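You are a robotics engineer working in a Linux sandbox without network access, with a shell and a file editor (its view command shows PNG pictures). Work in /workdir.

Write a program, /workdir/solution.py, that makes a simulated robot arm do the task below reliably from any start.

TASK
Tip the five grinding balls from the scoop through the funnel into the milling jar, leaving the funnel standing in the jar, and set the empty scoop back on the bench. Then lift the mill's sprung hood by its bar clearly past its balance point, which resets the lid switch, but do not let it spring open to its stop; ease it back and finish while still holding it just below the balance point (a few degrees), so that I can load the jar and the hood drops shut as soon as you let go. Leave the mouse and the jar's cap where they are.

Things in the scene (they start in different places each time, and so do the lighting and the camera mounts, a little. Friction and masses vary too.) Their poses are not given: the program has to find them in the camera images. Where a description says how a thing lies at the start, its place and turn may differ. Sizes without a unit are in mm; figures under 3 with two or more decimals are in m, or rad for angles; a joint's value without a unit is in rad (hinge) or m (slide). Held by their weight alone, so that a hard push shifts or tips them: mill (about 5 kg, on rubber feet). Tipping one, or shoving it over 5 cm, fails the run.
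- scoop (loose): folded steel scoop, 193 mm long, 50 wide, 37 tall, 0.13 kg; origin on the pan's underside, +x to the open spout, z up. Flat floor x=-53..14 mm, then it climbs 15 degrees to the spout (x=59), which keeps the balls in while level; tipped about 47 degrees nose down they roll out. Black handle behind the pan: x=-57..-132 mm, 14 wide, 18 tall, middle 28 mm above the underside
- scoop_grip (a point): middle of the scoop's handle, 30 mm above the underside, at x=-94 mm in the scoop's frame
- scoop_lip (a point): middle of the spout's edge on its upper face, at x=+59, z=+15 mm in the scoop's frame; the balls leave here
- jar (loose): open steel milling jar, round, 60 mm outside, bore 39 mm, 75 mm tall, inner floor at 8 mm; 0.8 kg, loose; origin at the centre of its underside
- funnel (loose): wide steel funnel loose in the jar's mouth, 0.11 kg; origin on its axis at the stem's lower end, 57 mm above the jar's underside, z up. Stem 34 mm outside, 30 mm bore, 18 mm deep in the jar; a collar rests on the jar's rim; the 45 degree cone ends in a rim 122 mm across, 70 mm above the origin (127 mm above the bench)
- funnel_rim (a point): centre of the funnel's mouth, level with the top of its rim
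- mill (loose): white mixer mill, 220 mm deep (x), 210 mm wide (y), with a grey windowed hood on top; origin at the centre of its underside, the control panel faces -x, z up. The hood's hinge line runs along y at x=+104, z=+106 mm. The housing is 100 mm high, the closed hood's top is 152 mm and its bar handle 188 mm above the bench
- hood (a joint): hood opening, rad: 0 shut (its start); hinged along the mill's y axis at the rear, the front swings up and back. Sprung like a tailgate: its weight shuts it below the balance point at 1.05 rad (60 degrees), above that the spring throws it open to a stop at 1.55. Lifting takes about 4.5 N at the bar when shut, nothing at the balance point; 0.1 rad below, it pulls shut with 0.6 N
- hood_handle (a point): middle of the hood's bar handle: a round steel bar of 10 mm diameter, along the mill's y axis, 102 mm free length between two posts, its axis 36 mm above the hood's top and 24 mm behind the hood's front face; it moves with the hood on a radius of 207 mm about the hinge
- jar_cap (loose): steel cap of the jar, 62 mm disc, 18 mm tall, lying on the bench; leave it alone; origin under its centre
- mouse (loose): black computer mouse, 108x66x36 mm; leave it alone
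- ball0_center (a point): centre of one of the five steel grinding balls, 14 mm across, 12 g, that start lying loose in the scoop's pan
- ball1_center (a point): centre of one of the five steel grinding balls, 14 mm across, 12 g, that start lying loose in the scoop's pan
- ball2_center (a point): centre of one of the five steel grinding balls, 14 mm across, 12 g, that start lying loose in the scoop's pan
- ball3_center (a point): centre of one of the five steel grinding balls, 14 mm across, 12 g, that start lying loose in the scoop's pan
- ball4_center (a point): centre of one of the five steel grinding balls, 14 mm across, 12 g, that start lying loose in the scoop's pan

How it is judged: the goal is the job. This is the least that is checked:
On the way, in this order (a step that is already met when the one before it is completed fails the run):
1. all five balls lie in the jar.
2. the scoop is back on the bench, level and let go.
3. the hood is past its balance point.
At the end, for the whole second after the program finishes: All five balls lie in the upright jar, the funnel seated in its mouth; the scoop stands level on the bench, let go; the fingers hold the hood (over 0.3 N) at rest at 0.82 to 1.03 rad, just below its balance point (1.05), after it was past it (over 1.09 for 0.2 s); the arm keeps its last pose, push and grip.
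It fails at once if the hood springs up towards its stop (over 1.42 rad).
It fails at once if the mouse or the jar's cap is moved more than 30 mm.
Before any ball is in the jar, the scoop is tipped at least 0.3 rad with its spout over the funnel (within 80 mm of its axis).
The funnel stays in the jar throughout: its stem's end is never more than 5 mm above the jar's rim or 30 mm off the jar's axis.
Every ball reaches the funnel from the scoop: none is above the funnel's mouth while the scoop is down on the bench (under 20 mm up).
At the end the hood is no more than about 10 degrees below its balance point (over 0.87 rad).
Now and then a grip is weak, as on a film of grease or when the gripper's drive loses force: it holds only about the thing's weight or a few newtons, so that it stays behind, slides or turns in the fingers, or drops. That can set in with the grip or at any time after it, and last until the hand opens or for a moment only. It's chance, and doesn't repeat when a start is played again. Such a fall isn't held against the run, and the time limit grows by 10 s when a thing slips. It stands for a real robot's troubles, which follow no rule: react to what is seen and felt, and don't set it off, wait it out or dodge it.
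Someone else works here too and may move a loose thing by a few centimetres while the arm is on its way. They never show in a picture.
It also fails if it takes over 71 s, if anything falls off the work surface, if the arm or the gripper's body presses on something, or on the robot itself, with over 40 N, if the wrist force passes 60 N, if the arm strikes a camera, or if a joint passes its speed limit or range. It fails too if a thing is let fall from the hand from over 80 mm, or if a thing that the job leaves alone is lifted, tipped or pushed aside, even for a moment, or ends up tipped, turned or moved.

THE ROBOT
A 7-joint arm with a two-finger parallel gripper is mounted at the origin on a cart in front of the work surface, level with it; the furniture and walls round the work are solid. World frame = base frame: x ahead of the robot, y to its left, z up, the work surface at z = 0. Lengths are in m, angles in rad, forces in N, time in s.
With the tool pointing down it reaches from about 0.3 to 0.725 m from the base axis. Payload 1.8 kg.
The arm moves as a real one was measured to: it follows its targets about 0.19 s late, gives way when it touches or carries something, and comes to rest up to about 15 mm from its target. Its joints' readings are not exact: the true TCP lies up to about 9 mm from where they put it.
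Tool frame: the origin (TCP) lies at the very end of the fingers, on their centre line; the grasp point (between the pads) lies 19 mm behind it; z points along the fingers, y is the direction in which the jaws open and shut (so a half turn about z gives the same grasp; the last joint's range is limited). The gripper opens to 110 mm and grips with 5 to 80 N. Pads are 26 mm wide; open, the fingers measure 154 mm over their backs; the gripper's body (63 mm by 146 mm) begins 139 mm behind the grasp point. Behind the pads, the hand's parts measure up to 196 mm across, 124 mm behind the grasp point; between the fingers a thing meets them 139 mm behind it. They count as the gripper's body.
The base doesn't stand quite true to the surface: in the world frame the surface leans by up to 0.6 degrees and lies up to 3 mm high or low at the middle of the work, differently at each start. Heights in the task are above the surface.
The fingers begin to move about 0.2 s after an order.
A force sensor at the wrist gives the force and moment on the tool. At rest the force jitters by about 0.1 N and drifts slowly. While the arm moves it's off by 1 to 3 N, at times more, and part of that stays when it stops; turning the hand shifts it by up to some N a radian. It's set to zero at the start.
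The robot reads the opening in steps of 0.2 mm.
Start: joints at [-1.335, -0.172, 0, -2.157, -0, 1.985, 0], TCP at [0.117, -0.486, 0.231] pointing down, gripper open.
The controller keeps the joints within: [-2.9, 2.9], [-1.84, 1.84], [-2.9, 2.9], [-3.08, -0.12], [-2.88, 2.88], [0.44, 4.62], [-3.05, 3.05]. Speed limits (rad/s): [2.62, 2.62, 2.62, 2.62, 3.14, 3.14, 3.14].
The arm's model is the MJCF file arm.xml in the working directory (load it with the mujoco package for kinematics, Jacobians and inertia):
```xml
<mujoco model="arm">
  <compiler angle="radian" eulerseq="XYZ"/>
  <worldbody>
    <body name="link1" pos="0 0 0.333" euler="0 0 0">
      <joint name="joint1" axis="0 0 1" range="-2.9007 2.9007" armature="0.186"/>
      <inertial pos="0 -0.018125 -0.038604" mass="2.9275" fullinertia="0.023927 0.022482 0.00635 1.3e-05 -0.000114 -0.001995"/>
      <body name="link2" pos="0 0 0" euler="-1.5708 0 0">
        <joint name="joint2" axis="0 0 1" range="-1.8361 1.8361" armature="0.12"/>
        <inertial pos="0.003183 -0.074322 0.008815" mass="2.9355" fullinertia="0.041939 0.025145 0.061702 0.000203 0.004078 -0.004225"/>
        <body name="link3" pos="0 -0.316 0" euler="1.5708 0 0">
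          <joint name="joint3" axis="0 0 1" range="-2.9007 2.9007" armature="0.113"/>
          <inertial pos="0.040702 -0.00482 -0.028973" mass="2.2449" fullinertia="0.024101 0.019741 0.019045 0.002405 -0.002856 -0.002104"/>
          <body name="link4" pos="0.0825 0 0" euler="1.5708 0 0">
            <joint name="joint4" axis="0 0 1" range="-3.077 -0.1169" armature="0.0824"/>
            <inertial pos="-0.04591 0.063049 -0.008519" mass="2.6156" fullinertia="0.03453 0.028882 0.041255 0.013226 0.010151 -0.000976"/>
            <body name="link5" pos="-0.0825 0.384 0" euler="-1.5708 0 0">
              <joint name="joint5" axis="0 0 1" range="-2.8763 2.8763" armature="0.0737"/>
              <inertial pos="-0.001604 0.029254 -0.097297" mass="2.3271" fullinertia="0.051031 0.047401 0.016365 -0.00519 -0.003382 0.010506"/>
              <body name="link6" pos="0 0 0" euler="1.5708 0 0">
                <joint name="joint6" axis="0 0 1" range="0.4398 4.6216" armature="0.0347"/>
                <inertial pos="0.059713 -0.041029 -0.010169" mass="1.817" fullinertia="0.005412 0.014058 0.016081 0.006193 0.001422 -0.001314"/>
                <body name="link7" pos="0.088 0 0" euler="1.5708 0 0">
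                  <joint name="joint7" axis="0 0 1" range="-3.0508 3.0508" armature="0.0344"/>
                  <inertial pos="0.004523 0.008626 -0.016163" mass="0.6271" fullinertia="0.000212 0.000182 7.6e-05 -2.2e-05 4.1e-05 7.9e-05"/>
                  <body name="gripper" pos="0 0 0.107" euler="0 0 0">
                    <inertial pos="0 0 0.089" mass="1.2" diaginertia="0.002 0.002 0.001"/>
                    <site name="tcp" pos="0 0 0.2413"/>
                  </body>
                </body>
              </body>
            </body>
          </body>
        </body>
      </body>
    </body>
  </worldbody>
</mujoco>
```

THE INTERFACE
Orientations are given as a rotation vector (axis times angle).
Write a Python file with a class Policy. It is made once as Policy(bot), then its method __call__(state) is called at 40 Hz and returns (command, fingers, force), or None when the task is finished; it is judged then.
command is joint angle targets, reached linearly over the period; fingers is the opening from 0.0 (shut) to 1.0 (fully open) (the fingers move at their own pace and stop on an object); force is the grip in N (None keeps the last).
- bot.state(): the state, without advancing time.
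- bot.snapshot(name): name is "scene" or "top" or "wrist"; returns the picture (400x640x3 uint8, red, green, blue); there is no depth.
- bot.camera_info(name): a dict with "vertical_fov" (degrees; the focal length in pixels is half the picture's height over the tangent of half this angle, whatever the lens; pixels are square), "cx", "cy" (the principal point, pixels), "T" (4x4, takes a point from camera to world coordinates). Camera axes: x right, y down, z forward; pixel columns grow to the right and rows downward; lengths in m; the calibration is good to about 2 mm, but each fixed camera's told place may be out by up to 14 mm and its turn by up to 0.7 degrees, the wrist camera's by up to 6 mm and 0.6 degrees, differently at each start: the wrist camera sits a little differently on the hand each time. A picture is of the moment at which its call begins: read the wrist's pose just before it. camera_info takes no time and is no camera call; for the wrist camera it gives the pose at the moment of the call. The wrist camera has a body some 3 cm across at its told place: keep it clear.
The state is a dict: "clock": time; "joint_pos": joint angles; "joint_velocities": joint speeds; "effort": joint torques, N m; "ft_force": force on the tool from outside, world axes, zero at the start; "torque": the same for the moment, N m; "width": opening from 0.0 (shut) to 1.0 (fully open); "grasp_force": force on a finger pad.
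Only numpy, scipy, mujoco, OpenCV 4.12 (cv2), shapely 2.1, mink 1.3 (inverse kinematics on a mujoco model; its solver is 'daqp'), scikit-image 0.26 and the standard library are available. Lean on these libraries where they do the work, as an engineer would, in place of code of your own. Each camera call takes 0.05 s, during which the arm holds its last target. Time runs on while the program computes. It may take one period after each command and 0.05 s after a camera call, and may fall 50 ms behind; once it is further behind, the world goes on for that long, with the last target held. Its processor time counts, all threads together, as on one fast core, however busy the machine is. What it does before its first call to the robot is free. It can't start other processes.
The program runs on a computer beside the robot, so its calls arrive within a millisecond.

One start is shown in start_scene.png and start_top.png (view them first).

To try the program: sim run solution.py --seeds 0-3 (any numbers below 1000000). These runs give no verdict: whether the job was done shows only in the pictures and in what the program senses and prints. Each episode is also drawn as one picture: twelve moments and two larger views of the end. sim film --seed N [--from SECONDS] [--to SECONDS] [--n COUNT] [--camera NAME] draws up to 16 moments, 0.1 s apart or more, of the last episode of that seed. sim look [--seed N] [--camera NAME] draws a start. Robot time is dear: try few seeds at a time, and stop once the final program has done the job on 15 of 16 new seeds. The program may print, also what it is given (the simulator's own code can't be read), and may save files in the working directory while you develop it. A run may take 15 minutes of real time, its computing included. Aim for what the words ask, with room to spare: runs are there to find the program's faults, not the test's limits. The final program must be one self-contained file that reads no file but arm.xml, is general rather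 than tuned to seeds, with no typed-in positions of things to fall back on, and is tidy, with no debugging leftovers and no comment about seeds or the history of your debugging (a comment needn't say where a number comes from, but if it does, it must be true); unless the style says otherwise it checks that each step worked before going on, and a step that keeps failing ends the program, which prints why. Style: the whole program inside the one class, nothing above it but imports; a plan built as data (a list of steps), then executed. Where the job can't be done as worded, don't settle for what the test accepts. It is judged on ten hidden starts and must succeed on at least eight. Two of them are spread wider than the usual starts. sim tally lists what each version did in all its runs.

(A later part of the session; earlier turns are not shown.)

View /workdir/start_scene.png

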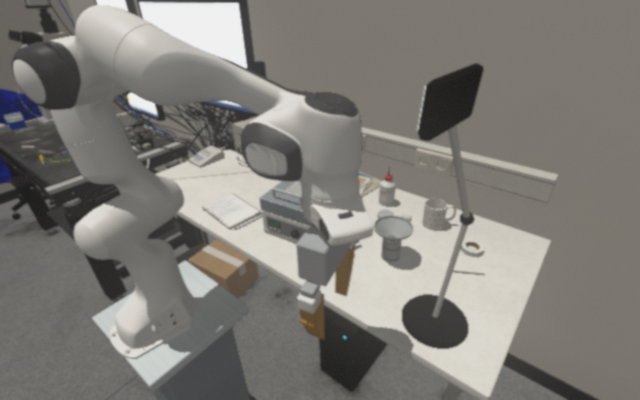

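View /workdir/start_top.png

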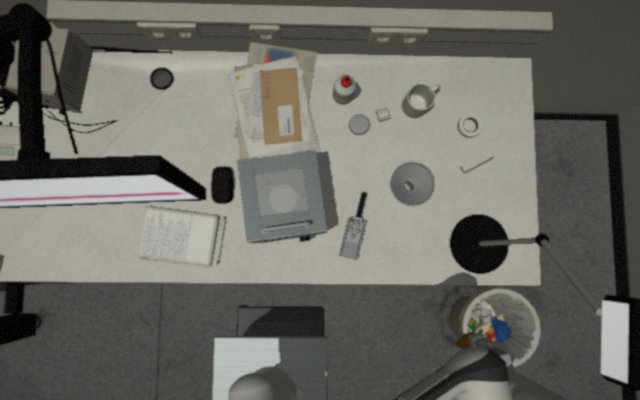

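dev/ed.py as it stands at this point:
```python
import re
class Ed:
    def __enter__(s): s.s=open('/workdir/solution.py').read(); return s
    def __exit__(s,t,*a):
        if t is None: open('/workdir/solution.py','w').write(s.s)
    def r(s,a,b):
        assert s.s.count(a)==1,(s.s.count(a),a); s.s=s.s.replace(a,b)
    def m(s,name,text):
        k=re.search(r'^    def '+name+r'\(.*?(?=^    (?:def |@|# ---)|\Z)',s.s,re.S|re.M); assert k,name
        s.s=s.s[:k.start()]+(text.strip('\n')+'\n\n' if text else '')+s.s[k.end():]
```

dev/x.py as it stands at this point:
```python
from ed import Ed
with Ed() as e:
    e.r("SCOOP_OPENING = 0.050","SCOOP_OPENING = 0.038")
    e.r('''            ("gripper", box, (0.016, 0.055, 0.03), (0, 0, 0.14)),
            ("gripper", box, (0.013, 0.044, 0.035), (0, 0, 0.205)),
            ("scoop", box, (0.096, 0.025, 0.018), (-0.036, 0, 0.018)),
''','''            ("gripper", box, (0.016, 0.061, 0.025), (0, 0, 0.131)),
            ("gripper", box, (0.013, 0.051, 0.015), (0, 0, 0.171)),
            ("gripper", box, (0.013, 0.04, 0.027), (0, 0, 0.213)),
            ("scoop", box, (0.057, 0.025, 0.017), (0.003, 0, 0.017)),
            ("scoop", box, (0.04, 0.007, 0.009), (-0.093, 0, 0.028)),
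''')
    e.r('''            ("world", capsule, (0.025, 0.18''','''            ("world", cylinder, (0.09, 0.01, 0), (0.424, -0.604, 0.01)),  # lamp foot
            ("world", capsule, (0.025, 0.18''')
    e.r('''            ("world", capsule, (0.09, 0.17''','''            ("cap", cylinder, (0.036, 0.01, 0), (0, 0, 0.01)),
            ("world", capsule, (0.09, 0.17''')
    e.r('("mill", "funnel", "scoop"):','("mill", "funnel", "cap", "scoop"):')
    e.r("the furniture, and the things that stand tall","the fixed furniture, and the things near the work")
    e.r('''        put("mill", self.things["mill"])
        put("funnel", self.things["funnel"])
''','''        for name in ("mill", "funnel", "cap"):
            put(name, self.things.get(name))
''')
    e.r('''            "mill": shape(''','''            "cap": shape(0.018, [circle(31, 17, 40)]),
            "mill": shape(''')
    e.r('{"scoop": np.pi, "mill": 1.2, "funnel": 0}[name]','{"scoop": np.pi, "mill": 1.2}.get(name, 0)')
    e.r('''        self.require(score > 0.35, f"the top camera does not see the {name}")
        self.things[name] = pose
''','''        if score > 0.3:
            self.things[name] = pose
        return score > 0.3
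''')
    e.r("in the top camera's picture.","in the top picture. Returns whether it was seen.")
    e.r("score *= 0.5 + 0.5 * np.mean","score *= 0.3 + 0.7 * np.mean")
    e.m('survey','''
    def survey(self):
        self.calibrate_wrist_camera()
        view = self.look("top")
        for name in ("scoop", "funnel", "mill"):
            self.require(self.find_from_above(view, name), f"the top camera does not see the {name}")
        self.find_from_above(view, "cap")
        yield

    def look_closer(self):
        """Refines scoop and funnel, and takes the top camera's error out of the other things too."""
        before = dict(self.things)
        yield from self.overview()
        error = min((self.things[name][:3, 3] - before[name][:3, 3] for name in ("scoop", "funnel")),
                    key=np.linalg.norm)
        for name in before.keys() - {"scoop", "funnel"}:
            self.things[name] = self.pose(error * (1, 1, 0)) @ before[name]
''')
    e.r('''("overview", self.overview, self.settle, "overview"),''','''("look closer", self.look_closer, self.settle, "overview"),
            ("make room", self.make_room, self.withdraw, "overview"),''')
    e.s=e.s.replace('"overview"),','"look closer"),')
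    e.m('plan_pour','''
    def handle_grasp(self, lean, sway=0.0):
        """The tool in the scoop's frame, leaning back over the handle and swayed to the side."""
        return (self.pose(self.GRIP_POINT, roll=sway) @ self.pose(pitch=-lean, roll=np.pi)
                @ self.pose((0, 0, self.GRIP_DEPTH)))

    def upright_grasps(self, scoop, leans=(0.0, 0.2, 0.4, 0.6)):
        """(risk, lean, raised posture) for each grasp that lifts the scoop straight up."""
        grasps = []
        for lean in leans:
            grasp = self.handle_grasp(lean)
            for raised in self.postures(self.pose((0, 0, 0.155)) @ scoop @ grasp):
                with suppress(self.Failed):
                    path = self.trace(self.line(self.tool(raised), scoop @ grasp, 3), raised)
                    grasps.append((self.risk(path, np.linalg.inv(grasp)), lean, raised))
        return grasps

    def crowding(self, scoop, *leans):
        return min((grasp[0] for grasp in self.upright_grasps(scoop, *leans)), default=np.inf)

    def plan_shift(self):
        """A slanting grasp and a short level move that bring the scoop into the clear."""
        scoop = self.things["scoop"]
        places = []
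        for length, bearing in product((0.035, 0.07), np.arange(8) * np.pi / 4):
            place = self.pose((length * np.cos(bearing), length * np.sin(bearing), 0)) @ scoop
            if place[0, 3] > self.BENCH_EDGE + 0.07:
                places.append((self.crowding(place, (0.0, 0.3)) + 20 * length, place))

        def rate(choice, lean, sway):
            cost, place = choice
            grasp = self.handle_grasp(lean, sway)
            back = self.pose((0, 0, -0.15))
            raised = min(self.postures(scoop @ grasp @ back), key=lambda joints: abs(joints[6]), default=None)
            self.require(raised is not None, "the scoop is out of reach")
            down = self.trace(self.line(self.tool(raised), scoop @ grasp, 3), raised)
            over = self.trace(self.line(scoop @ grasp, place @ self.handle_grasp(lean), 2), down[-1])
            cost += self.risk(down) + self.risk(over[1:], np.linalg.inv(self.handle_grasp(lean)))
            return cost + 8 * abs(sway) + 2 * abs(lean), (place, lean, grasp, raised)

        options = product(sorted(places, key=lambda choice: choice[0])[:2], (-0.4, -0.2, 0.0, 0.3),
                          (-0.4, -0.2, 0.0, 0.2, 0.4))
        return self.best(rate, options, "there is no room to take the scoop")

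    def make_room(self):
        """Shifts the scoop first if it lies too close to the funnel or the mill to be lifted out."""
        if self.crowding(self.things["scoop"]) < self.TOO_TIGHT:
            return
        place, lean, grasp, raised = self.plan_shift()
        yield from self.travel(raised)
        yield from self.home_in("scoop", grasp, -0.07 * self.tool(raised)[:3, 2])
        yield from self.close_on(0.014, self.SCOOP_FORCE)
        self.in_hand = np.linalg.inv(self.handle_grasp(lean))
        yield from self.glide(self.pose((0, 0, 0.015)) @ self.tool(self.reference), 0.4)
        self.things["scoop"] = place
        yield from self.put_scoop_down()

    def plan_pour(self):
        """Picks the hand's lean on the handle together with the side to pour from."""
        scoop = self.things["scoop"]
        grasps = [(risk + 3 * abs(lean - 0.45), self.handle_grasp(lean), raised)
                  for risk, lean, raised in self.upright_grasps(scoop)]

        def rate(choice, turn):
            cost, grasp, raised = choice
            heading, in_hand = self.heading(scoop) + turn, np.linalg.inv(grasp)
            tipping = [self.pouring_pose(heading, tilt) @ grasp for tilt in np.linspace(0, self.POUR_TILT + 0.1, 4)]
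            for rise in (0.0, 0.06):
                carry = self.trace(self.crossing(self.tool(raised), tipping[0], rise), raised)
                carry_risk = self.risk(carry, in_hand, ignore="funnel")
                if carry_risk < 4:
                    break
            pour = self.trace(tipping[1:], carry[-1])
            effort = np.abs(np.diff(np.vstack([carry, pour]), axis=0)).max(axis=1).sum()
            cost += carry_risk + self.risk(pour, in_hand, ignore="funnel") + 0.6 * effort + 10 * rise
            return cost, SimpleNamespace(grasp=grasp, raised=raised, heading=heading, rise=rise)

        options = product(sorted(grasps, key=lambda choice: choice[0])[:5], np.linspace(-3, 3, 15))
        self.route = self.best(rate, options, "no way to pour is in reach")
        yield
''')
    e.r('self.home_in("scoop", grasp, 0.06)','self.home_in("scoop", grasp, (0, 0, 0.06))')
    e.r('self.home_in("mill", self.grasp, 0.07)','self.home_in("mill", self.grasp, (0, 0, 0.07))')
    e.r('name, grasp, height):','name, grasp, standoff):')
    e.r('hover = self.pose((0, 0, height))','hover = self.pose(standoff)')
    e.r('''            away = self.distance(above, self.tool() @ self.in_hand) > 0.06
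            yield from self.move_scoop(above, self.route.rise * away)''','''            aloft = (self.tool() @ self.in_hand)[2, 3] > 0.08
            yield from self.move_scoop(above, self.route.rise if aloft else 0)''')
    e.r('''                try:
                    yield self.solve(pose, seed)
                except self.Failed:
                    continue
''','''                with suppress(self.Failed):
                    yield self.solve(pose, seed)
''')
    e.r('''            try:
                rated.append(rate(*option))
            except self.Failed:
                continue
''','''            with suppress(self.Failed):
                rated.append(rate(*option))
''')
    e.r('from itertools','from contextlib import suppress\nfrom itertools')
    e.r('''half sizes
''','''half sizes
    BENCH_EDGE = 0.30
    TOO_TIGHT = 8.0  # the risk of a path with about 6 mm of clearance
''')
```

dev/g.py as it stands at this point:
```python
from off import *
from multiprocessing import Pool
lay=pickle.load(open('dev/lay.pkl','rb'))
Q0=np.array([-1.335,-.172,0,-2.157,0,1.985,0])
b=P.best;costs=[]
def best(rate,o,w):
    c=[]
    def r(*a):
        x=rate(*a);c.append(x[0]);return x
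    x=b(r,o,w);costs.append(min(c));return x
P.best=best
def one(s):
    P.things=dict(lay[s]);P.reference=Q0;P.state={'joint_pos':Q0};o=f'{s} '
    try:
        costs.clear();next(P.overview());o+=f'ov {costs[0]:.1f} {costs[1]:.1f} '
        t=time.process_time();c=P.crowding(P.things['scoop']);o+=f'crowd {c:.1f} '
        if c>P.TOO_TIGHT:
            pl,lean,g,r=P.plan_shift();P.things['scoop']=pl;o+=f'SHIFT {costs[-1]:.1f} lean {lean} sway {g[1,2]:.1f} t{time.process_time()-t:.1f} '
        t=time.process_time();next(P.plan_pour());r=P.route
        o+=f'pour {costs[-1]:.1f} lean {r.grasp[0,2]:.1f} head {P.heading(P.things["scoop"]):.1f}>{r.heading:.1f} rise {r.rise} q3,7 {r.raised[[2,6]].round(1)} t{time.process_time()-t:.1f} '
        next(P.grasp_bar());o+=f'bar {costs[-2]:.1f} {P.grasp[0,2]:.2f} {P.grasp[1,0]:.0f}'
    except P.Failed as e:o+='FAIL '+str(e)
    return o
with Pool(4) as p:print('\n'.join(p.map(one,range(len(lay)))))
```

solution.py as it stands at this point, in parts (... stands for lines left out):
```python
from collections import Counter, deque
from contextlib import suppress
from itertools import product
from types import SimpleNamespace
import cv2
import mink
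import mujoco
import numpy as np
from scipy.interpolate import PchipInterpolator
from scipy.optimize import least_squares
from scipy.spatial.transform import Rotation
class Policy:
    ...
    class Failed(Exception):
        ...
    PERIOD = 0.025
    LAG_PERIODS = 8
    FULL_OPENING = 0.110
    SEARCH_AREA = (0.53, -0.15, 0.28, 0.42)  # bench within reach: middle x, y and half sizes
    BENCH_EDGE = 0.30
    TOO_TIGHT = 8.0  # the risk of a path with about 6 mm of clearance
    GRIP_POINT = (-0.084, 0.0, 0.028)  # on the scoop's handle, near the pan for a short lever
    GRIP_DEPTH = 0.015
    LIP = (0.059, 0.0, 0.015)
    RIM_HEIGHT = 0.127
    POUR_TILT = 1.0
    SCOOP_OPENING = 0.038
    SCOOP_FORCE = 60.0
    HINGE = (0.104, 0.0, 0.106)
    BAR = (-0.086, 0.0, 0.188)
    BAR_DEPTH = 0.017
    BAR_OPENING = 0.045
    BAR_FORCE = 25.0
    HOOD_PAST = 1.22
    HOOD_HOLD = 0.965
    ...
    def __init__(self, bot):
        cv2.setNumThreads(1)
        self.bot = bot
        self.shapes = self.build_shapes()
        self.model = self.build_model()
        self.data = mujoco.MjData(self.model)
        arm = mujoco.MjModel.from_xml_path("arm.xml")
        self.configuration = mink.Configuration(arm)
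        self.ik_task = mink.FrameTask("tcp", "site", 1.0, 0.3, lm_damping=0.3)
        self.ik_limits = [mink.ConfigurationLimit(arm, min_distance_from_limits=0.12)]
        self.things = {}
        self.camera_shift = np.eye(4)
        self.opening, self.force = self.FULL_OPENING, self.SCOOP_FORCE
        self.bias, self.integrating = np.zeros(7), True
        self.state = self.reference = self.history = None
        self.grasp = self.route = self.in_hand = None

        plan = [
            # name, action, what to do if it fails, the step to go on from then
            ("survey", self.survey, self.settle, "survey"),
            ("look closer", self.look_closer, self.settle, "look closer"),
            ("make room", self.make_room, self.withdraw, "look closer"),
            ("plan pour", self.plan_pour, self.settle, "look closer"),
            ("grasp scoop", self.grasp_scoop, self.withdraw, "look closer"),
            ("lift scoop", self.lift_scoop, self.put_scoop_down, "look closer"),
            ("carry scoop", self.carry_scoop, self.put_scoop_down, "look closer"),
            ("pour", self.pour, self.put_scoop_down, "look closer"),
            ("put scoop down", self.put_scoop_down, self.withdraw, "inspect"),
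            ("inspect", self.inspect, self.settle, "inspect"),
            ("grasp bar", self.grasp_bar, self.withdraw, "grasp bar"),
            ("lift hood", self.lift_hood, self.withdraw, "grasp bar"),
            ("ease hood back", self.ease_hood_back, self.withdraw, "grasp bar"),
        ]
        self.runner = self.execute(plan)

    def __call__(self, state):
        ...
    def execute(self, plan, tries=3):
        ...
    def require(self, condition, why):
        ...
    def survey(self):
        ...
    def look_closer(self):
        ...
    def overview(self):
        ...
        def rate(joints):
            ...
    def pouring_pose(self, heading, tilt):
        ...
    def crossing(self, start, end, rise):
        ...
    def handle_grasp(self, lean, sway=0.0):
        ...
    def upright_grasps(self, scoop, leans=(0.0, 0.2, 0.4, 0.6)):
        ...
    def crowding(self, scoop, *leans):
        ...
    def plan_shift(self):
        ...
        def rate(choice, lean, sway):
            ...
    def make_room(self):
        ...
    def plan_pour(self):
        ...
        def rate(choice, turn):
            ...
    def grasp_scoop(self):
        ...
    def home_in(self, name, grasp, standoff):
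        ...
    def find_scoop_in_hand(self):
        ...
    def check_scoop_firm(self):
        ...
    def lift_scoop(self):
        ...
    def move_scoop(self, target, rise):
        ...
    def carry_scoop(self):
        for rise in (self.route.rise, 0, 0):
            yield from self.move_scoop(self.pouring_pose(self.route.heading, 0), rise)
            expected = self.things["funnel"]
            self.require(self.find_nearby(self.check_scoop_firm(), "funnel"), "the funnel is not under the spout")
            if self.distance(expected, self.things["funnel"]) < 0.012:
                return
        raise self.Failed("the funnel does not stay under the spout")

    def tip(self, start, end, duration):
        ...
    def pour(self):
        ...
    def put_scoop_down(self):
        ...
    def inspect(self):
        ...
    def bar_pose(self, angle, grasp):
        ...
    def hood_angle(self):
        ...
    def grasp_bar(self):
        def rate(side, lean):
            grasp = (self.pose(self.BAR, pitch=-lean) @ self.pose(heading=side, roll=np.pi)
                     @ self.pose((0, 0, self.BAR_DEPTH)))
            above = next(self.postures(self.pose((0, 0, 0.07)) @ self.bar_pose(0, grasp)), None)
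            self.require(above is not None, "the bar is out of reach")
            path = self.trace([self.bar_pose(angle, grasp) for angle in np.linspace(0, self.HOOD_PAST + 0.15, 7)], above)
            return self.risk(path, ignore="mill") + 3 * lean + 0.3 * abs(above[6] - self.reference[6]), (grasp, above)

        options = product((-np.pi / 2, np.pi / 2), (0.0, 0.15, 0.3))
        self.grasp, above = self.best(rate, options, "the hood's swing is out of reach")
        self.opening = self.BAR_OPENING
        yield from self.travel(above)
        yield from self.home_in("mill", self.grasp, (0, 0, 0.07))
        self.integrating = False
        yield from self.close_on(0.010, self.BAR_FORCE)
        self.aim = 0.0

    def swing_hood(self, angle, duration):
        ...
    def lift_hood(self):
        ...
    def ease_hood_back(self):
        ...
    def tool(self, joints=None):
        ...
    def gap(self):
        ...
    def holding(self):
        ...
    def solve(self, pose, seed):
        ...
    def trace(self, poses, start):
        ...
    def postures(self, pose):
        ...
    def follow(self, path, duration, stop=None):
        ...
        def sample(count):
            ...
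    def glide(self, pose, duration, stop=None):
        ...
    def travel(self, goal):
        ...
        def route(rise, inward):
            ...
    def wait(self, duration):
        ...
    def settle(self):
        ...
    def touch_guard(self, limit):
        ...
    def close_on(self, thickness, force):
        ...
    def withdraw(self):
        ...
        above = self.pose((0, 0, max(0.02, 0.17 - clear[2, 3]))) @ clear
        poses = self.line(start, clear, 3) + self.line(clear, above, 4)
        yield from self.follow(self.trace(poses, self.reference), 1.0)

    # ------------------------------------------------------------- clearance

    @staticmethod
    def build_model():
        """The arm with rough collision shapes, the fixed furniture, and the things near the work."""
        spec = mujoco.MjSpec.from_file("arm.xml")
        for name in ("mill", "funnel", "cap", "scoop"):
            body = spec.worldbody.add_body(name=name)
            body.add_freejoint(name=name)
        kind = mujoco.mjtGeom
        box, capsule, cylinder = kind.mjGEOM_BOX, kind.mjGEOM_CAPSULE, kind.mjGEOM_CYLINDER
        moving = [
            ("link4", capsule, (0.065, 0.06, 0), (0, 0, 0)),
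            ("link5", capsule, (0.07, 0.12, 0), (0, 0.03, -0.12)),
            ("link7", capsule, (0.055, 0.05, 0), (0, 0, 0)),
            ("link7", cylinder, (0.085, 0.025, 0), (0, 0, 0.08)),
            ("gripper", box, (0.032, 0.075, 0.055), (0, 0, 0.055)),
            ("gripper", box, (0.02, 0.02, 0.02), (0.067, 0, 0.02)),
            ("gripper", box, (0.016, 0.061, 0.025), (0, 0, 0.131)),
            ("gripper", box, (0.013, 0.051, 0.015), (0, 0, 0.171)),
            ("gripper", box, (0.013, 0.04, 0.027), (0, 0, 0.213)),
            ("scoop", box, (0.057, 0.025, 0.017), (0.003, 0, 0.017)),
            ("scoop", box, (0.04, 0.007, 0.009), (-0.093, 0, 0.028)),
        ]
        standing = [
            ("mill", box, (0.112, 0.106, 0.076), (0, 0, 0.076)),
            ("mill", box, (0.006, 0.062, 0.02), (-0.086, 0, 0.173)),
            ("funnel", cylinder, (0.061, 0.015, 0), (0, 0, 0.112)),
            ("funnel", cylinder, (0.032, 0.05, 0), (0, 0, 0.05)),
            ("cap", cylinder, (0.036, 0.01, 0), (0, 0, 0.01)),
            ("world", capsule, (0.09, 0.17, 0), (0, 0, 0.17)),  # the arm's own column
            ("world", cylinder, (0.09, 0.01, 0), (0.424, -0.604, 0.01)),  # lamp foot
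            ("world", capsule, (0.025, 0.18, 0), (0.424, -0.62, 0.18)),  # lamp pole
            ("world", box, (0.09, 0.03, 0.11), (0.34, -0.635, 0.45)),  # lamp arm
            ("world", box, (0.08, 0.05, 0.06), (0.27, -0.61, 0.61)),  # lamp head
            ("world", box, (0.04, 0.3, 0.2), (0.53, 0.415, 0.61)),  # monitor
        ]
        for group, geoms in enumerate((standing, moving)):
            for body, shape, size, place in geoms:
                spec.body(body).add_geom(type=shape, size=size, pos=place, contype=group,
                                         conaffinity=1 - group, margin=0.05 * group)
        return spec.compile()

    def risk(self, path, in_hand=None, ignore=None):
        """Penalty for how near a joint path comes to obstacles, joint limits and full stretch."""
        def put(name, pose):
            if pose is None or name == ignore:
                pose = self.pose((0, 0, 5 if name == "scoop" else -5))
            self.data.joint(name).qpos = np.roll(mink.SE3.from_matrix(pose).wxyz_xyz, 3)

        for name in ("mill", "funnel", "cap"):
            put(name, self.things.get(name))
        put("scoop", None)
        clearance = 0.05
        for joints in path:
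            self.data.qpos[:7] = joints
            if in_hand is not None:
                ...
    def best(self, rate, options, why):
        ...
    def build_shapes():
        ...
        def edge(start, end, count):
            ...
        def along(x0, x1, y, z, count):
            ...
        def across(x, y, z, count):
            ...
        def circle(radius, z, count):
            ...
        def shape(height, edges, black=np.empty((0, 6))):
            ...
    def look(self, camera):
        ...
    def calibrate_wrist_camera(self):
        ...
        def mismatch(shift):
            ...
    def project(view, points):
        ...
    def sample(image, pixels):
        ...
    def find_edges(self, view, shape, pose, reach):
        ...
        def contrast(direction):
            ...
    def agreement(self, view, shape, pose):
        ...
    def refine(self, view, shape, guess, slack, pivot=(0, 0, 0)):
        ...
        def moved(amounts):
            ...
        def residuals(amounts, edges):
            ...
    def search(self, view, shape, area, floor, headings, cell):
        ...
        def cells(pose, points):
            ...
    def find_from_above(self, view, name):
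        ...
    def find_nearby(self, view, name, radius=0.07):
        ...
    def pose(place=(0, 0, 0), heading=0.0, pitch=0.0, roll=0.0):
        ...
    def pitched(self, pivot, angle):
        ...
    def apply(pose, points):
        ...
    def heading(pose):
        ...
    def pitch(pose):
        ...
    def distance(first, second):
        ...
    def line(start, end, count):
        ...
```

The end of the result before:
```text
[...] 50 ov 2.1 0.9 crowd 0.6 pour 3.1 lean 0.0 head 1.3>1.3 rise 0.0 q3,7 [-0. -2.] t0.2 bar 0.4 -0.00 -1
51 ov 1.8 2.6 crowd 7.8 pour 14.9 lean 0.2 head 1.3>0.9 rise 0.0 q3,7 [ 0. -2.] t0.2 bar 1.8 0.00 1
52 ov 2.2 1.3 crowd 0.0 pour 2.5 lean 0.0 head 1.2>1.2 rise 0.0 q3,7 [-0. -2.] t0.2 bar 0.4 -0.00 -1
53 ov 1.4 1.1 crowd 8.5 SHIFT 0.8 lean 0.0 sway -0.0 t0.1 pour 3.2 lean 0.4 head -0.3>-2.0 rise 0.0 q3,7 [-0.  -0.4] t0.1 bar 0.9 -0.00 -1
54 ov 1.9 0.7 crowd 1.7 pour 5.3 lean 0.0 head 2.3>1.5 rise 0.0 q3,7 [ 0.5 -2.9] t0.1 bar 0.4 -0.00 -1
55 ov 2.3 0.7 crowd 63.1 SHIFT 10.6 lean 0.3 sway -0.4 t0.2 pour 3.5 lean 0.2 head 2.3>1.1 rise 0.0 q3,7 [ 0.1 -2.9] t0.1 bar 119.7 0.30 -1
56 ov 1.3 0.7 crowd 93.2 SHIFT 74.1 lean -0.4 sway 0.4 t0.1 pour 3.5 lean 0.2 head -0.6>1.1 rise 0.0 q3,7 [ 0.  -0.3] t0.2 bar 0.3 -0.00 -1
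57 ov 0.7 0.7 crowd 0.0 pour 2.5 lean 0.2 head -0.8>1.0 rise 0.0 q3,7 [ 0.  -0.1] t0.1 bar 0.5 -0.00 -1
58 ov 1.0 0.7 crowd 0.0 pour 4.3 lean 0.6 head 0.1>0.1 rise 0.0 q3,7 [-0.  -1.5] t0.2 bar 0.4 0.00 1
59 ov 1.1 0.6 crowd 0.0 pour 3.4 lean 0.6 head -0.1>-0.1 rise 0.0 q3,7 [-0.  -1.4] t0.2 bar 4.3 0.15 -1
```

```bash
cd /workdir; cat > dev/x.py <<'E'
from ed import Ed
with Ed() as e:
    e.m('build_model','''
    def build_model():
        """The arm with rough collision shapes, the fixed furniture, and the things near the work."""
        def box(half_sizes, middle):
            return dict(type=mujoco.mjtGeom.mjGEOM_BOX, size=half_sizes, pos=middle)

        def disc(radius, half_height, middle):
            return dict(type=mujoco.mjtGeom.mjGEOM_CYLINDER, size=(radius, half_height, 0), pos=middle)

        def rod(radius, start, end):
            return dict(type=mujoco.mjtGeom.mjGEOM_CAPSULE, size=(radius, 0, 0), fromto=start + end)

        moving = [
            ("link4", rod(0.065, (0, 0, -0.06), (0, 0, 0.06))),
            ("link5", rod(0.06, (0, 0, -0.26), (0, 0.07, 0))),
            ("link6", rod(0.055, (0, 0, 0), (0.08, 0, 0))),
            ("link7", rod(0.05, (0, 0, -0.05), (0, 0, 0.08))),
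            ("link7", disc(0.04, 0.022, (0.04, 0.04, 0.08))),
            ("gripper", box((0.032, 0.075, 0.055), (0, 0, 0.055))),
            ("gripper", box((0.025, 0.025, 0.025), (0.067, 0, 0.02))),  # wrist camera
            ("gripper", box((0.016, 0.061, 0.025), (0, 0, 0.131))),  # fingers, part open
            ("gripper", box((0.013, 0.051, 0.015), (0, 0, 0.171))),
            ("gripper", box((0.013, 0.04, 0.027), (0, 0, 0.213))),
            ("scoop", box((0.057, 0.025, 0.017), (0.003, 0, 0.017))),
            ("scoop", box((0.04, 0.007, 0.009), (-0.093, 0, 0.028))),
        ]
        standing = [
            ("mill", box((0.112, 0.106, 0.076), (0, 0, 0.076))),
            ("mill", box((0.006, 0.062, 0.02), (-0.086, 0, 0.173))),  # bar
            ("mill", box((0.01, 0.016, 0.016), (-0.12, -0.052, 0.055))),  # knob
            ("funnel", disc(0.061, 0.008, (0, 0, 0.119))),
            ("funnel", disc(0.046, 0.008, (0, 0, 0.103))),
            ("funnel", disc(0.032, 0.05, (0, 0, 0.05))),  # jar
            ("cap", disc(0.036, 0.01, (0, 0, 0.01))),
            ("world", rod(0.09, (0, 0, 0), (0, 0, 0.34))),  # the arm's own column
            ("world", disc(0.09, 0.007, (0.424, -0.608, 0.007))),  # lamp: foot, pole, arm, head
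            ("world", rod(0.02, (0.424, -0.608, 0), (0.424, -0.63, 0.345))),
            ("world", rod(0.02, (0.424, -0.63, 0.345), (0.27, -0.61, 0.62))),
            ("world", box((0.075, 0.03, 0.06), (0.255, -0.605, 0.64))),
            ("world", box((0.04, 0.3, 0.2), (0.53, 0.41, 0.61))),  # monitor
        ]
        spec = mujoco.MjSpec.from_file("arm.xml")
        for name in ("mill", "funnel", "cap", "scoop"):
            spec.worldbody.add_body(name=name).add_freejoint(name=name)
        for group, geoms in enumerate((standing, moving)):
            for body, geom in geoms:
                spec.body(body).add_geom(contype=group, conaffinity=1 - group, margin=0.05 * group, **geom)
        return spec.compile()
''')
    e.m('crossing','''
    def crossing(self, start, end, rise=0.0, long_way=False):
        """Tool poses that go up, across at the rise above the higher end, and down."""
        height = max(start[2, 3], end[2, 3]) + rise
        first, second = (self.pose((0, 0, height - pose[2, 3])) @ pose for pose in (start, end))
        turn = np.angle(np.exp(1j * (self.heading(end) - self.heading(start))))
        extra = -2 * np.pi * np.sign(turn) * long_way

        def leg(begin, finish, angle=0.0):
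            return self.line(begin, finish, int(np.ceil((self.distance(begin, finish) + 0.1 * abs(angle)) / 0.06)))

        across = leg(first, second, turn + extra)
        for count, pose in enumerate(across, 1):
            pose[:3, :3] = self.pose(heading=extra * count / len(across))[:3, :3] @ pose[:3, :3]
        return leg(start, first) + across + leg(second, end)
''')
    e.r("int(np.ceil((self.distance(begin, finish) + 0.1 * abs(angle)) / 0.06)))","int(length / 0.06 + 0.999))")
    e.r('''angle=0.0):
''','''angle=0.0):
            length = self.distance(begin, finish) + 0.1 * abs(angle)
''')
    e.r("tipping[0], rise), raised)","tipping[0], rise, long_way), raised)")
    e.r("heading, in_hand = self.heading(scoop) + turn, np.linalg.inv(grasp)","heading, long_way, in_hand = self.heading(scoop) + turn, abs(turn) > np.pi, np.linalg.inv(grasp)")
    e.r("heading=heading, rise=rise)","heading=heading, way=(rise, long_way))")
    e.r("[:5], np.linspace(-3, 3, 15))","[:6], np.arange(-17, 18) * 0.3)")
    e.m('move_scoop','''
    def move_scoop(self, target, ways=((0.0, False),)):
        """Takes the scoop to a pose by the clearest of the ways, each a (rise, long_way)."""
        def rate(rise, long_way):
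            poses = self.crossing(self.tool(self.reference), target @ np.linalg.inv(self.in_hand), rise, long_way)
            path = self.trace(poses, self.reference)
            return self.risk(path, self.in_hand) + 0.3 * len(path), path

        path = self.best(rate, ways, "the scoop cannot be taken there")
        yield from self.follow(path, 0.2 + 0.27 * len(path), lambda: not self.holding())
        yield from self.settle()
''')
    e.r('''        for rise in (self.route.rise, 0, 0):
            yield from self.move_scoop(self.pouring_pose(self.route.heading, 0), rise)''','''        for way in (self.route.way, (0.0, False), (0.0, False)):
            yield from self.move_scoop(self.pouring_pose(self.route.heading, 0), [way])''')
    e.r('''            aloft = (self.tool() @ self.in_hand)[2, 3] > 0.08
            yield from self.move_scoop(above, self.route.rise if aloft else 0)''','''            yield from self.move_scoop(above, product((0.0, 0.06), (False, True)))''')
    e.m('handle_grasp','''
    def handle_grasp(self, lean, sway=0.0, back=0.0):
        """The tool in the scoop's frame: leaning over the handle, swayed aside, moved back along it."""
        return (self.pose(np.subtract(self.GRIP_POINT, (back, 0, 0)), roll=sway)
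                @ self.pose(pitch=-lean, roll=np.pi) @ self.pose((0, 0, self.GRIP_DEPTH)))
''')
    e.m('plan_shift','''
    def plan_shift(self):
        """A slanting grasp and a short level move that bring the scoop into the clear."""
        scoop = self.things["scoop"]
        places = []
        for length, bearing in product((0.035, 0.07, 0.11), np.arange(12) * np.pi / 6):
            place = self.pose((length * np.cos(bearing), length * np.sin(bearing), 0)) @ scoop
            if place[0, 3] > self.BENCH_EDGE + 0.07:
                places.append((self.crowding(place, (0.0, 0.3)) + 20 * length, place))

        def rate(choice, lean, sway, back):
            cost, place = choice
            grasp, held = self.handle_grasp(lean, sway, back), self.handle_grasp(lean, 0, back)
            raised = min(self.postures(scoop @ grasp @ self.pose((0, 0, -0.15))),
                         key=lambda joints: abs(joints[6]), default=None)
            self.require(raised is not None, "the scoop is out of reach")
            down = self.trace(self.line(self.tool(raised), scoop @ grasp, 3), raised)
            over = self.trace(self.line(scoop @ grasp, place @ held, 3), down[-1])
            cost += self.risk(down) + self.risk(over[1:], np.linalg.inv(held))
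            return cost + 8 * abs(sway) + 2 * abs(lean) + 30 * back, (place, grasp, held, raised)

        options = product(sorted(places, key=lambda choice: choice[0])[:3], (-0.55, -0.3, 0.0, 0.3, 0.55),
                          (-0.5, -0.25, 0.0, 0.25, 0.5), (0.0, 0.03))
        return self.best(rate, options, "there is no room to take the scoop")
''')
    e.r("place, lean, grasp, raised = self.plan_shift()","place, grasp, held, raised = self.plan_shift()")
    e.r("np.linalg.inv(self.handle_grasp(lean))","np.linalg.inv(held)")
    e.r("def rate(side, lean):","def rate(side, lean, sway):")
    e.r("self.pose(self.BAR, pitch=-lean) @","self.pose(self.BAR, pitch=-lean, roll=sway) @")
    e.r('''            return self.risk(path, ignore="mill") + 3 * lean + 0.3 * abs(above[6] - self.reference[6]), (grasp, above)''','''            effort = 4 * lean + 2 * sway + 0.3 * abs(above[6] - self.reference[6])
            return self.risk(path, ignore="mill") + effort, (grasp, above)''')
    e.r("(0.0, 0.15, 0.3))","(0.0, 0.12, 0.25), (0.0, 0.2, 0.4))")
    e.r("TOO_TIGHT = 8.0  # the risk of a path with about 6 mm","TOO_TIGHT = 8.0  # the risk of a path with about 6 mm")
E
python dev/x.py; sed -i 's/pl,lean,g,r=P.plan_shift()/pl,g,h,r=P.plan_shift();lean=h[0,2].round(1)/; s/rise {r.rise}/way {r.way[0]},{int(r.way[1])}/' dev/g.py; export OMP_NUM_THREADS=1 OPENBLAS_NUM_THREADS=1; python dev/g.py | cut -d' ' -f1,5-
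```

```text
0 crowd 2.4 pour 6.9 lean 0.2 head 2.9>1.1 way 0.0,0 q3,7 [ 1.4 -2.9] t0.5 bar 0.5 -0.00 -1
1 crowd 2.0 pour 11.2 lean 0.2 head 0.3>0.9 way 0.0,0 q3,7 [ 0.  -1.1] t0.3 bar 0.7 -0.00 -1
2 crowd 6.6 pour 8.3 lean 0.2 head 1.7>1.1 way 0.0,0 q3,7 [ 0.  -2.5] t0.3 bar 0.6 -0.00 -1
3 crowd 7.3 pour 9.8 lean 0.0 head 2.9>3.8 way 0.0,0 q3,7 [-0.   2.7] t0.2 bar 1.1 -0.00 -1
4 crowd 11.1 SHIFT 3.9 lean -0.3 sway -0.2 t0.4 pour 4.8 lean 0.0 head -2.9>1.0 way 0.0,1 q3,7 [-0.   2.4] t0.3 bar 0.6 0.00 1
5 crowd 5.0 pour 9.4 lean 0.0 head -3.1>1.1 way 0.0,1 q3,7 [-0.   2.5] t0.4 bar 0.6 -0.00 -1
6 crowd 2.9 pour 5.3 lean 0.0 head 2.3>1.1 way 0.0,0 q3,7 [ 0.  -2.7] t0.4 bar 1.2 -0.00 -1
7 crowd 4.5 pour 8.6 lean 0.0 head -2.3>1.0 way 0.0,1 q3,7 [-0.   1.9] t0.3 bar 0.9 -0.00 -1
8 crowd 5.6 pour 8.8 lean 0.6 head -0.1>0.2 way 0.0,0 q3,7 [ 0.  -1.6] t0.4 bar 1.1 -0.00 -1
9 crowd 0.2 pour 4.8 lean 0.0 head 2.9>7.4 way 0.0,1 q3,7 [-0.   2.8] t0.2 bar 0.4 -0.00 -1
10 crowd 0.0 pour 2.3 lean 0.4 head -0.9>0.9 way 0.0,0 q3,7 [0.  0.5] t0.4 bar 0.9 -0.00 -1
11 crowd 0.6 pour 4.2 lean 0.0 head 0.8>0.8 way 0.0,0 q3,7 [-0.  -1.6] t0.4 bar 0.4 0.00 1
12 crowd 63.4 SHIFT 3.6 lean 0.0 sway -0.0 t0.4 pour 3.5 lean 0.2 head 2.2>1.3 way 0.0,0 q3,7 [ 0.  -2.9] t0.4 bar 0.8 -0.00 -1
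13 crowd 0.5 pour 2.2 lean 0.2 head 1.1>1.1 way 0.0,0 q3,7 [ 0. -2.] t0.3 bar 1.2 -0.00 -1
14 crowd 0.9 pour 3.3 lean 0.2 head -0.6>0.9 way 0.0,0 q3,7 [ 0.  -0.1] t0.4 bar 0.8 -0.00 -1
15 crowd 0.0 pour 2.0 lean 0.6 head 0.5>0.2 way 0.0,0 q3,7 [ 0.1 -1.9] t0.4 bar 0.9 -0.00 -1
16 crowd 0.1 pour 1.4 lean 0.4 head 0.7>1.0 way 0.0,0 q3,7 [ 0.1 -1.9] t0.4 bar 1.0 -0.00 -1
17 crowd 1.0 pour 3.6 lean 0.2 head -1.9>-1.9 way 0.0,0 q3,7 [-0.   1.7] t0.4 bar 0.8 -0.00 -1
18 crowd 10.7 SHIFT 3.3 lean -0.5 sway -0.0 t0.5 pour 7.7 lean 0.2 head 2.7>4.2 way 0.0,0 q3,7 [-0.4  2.9] t0.4 bar 0.8 -0.00 -1
19 crowd 0.0 pour 3.2 lean 0.4 head -1.5>1.2 way 0.0,0 q3,7 [-0.1  1.4] t0.4 bar 0.9 -0.00 -1
20 crowd 96.8 SHIFT 15.1 lean -0.5 sway -0.0 t0.4 pour 2.4 lean 0.0 head -2.7>-2.1 way 0.0,0 q3,7 [-0.   2.1] t0.3 bar 1.1 -0.00 -1
21 crowd 62.1 SHIFT 1.1 lean 0.0 sway -0.0 t0.3 pour 1.3 lean 0.4 head 0.5>0.8 way 0.0,0 q3,7 [ 0.1 -1.7] t0.5 bar 0.8 0.00 1
22 crowd 11.4 SHIFT 7.2 lean 0.0 sway 0.5 t0.4 pour 3.1 lean 0.4 head -1.3>1.1 way 0.0,0 q3,7 [-0.   1.2] t0.4 bar 0.7 -0.00 -1
23 crowd 0.0 pour 2.2 lean 0.2 head 0.3>0.9 way 0.0,0 q3,7 [ 0. -1.] t0.3 bar 1.2 -0.00 -1
24 crowd 96.8 SHIFT 19.9 lean -0.3 sway -0.5 t0.4 pour 3.5 lean 0.0 head -3.0>-2.7 way 0.0,0 q3,7 [0.  2.3] t0.3 bar 0.8 -0.00 -1
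25 crowd 0.9 pour 4.0 lean 0.2 head 2.7>1.2 way 0.0,0 q3,7 [ 1.2 -2.9] t0.4 bar 0.7 -0.00 -1
26 crowd 2.4 pour 4.9 lean 0.2 head -0.4>0.8 way 0.0,0 q3,7 [ 0.  -0.2] t0.3 bar 0.7 -0.00 -1
27 crowd 9.8 SHIFT 3.5 lean -0.3 sway -0.0 t0.4 pour 4.4 lean 0.0 head -0.7>0.8 way 0.0,0 q3,7 [-0.   0.4] t0.3 bar 1.2 -0.00 -1
28 crowd 0.1 pour 1.4 lean 0.4 head 0.6>0.6 way 0.0,0 q3,7 [ 0.  -1.9] t0.5 bar 0.8 -0.00 -1
29 crowd 454.1 SHIFT 5.4 lean 0.0 sway 0.2 t0.4 pour 4.6 lean 0.0 head -0.8>-2.9 way 0.0,0 q3,7 [-0.   0.3] t0.4 bar 0.4 -0.00 -1
30 crowd 0.0 pour 3.1 lean 0.0 head 0.5>1.1 way 0.0,0 q3,7 [-0.  -1.2] t0.4 bar 1.1 -0.00 -1
31 crowd 4.1 pour 7.3 lean 0.0 head -1.0>1.1 way 0.0,0 q3,7 [-0.   0.4] t0.4 bar 0.7 -0.00 -1
32 crowd 4.7 pour 8.3 lean 0.0 head 2.5>1.0 way 0.0,0 q3,7 [ 0.9 -2.9] t0.4 bar 0.4 0.00 1
33 crowd 2.7 pour 6.3 lean 0.0 head -0.3>1.2 way 0.0,0 q3,7 [-0.  -0.5] t0.4 bar 0.4 0.00 1
34 crowd 6.4 pour 9.1 lean 0.4 head -1.3>0.8 way 0.0,0 q3,7 [-0.1  1.4] t0.4 bar 0.8 0.00 1
35 crowd 7.3 pour 14.4 lean 0.2 head 2.6>4.1 way 0.0,0 q3,7 [-0.8  2.9] t0.5 bar 1.0 -0.00 -1
36 crowd 97.5 SHIFT 80.3 lean 0.0 sway 0.2 t0.5 pour 5.9 lean 0.0 head 2.7>3.6 way 0.0,0 q3,7 [-0.9  2.9] t0.1 bar 0.4 -0.00 -1
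37 crowd 0.0 pour 1.6 lean 0.2 head 1.4>1.1 way 0.0,0 q3,7 [ 0.  -2.4] t0.5 bar 1.0 -0.00 -1
38 crowd 8.1 SHIFT 6.1 lean -0.3 sway -0.2 t0.5 pour 4.0 lean 0.0 head 2.3>1.1 way 0.0,0 q3,7 [ 0.9 -2.9] t0.6 bar 0.4 -0.00 -1
39 crowd 93.4 SHIFT 7.5 lean -0.5 sway -0.0 t0.4 pour 3.8 lean 0.0 head -2.7>-2.7 way 0.0,0 q3,7 [-0.   2.1] t0.4 bar 1.1 -0.00 -1
40 crowd 4.0 pour 7.5 lean 0.0 head 2.5>1.0 way 0.0,0 q3,7 [ 1.  -2.9] t0.4 bar 0.8 -0.00 -1
41 crowd 8.3 SHIFT 0.8 lean 0.0 sway -0.0 t0.3 pour 1.7 lean 0.2 head 1.3>1.0 way 0.0,0 q3,7 [ 0.  -2.1] t0.4 bar 0.7 -0.00 -1
42 crowd 5.6 pour 7.2 lean 0.4 head 0.1>1.0 way 0.0,0 q3,7 [ 0.  -1.2] t0.4 bar 0.7 -0.00 -1
43 crowd 1.6 pour 4.1 lean 0.2 head 1.8>0.9 way 0.0,0 q3,7 [ 0.  -2.6] t0.2 bar 0.7 -0.00 -1
44 crowd 72.8 SHIFT 7.6 lean -0.3 sway 0.5 t0.4 pour 2.2 lean 0.4 head 3.1>4.0 way 0.0,0 q3,7 [-0.   2.9] t0.4 bar 1.1 -0.00 -1
45 crowd 2.0 pour 3.3 lean 0.4 head 0.5>1.1 way 0.0,0 q3,7 [ 0.1 -1.7] t0.4 bar 1.0 -0.00 -1
46 crowd 0.0 pour 3.9 lean 0.0 head -1.2>-2.1 way 0.0,0 q3,7 [-0.   0.7] t0.3 bar 1.5 0.11 -1
47 crowd 8.0 pour 15.1 lean 0.0 head -1.2>-2.1 way 0.0,0 q3,7 [-0.   0.6] t0.4 bar 0.4 0.00 1
48 crowd 0.0 pour 1.1 lean 0.4 head 1.6>1.3 way 0.0,0 q3,7 [ 0.  -2.4] t0.4 bar 1.0 -0.00 -1
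49 crowd 0.0 pour 2.9 lean 0.4 head -1.5>0.3 way 0.0,0 q3,7 [-0.   1.3] t0.4 bar 0.7 -0.00 -1
50 crowd 0.6 pour 2.2 lean 0.2 head 1.3>1.0 way 0.0,0 q3,7 [ 0.  -2.2] t0.4 bar 0.4 -0.00 -1
51 crowd 7.8 pour 9.0 lean 0.4 head 1.3>1.0 way 0.0,0 q3,7 [ 0.1 -2.1] t0.4 bar 0.8 0.00 1
52 crowd 0.0 pour 2.5 lean 0.0 head 1.2>1.2 way 0.0,0 q3,7 [-0. -2.] t0.4 bar 0.7 -0.00 -1
53 crowd 8.5 SHIFT 0.8 lean 0.0 sway -0.0 t0.4 pour 2.5 lean 0.4 head -0.3>-2.1 way 0.0,0 q3,7 [-0.  -0.4] t0.3 bar 0.9 -0.00 -1
54 crowd 1.3 pour 4.1 lean 0.2 head 2.3>1.1 way 0.0,0 q3,7 [ 0.6 -2.9] t0.4 bar 0.4 -0.00 -1
55 crowd 63.1 SHIFT 7.7 lean 0.3 sway -0.2 t0.5 pour 2.8 lean 0.4 head 2.3>1.4 way 0.0,0 q3,7 [ 0.2 -2.9] t0.6 bar 1.4 -0.00 -1
56 crowd 495.5 SHIFT 71.2 lean 0.3 sway 0.2 t0.4 pour 2.4 lean 0.4 head -0.6>0.9 way 0.0,0 q3,7 [-0.  -0.5] t0.4 bar 0.3 -0.00 -1
57 crowd 0.0 pour 2.4 lean 0.2 head -0.8>1.0 way 0.0,0 q3,7 [ 0.  -0.1] t0.3 bar 0.5 -0.00 -1
58 crowd 0.0 pour 2.6 lean 0.4 head 0.1>-2.0 way 0.0,0 q3,7 [ 0.  -1.1] t0.3 bar 0.9 -0.00 -1
59 crowd 0.0 pour 2.4 lean 0.6 head -0.1>0.2 way 0.0,0 q3,7 [-0.  -1.4] t0.4 bar 0.9 -0.00 -1
```

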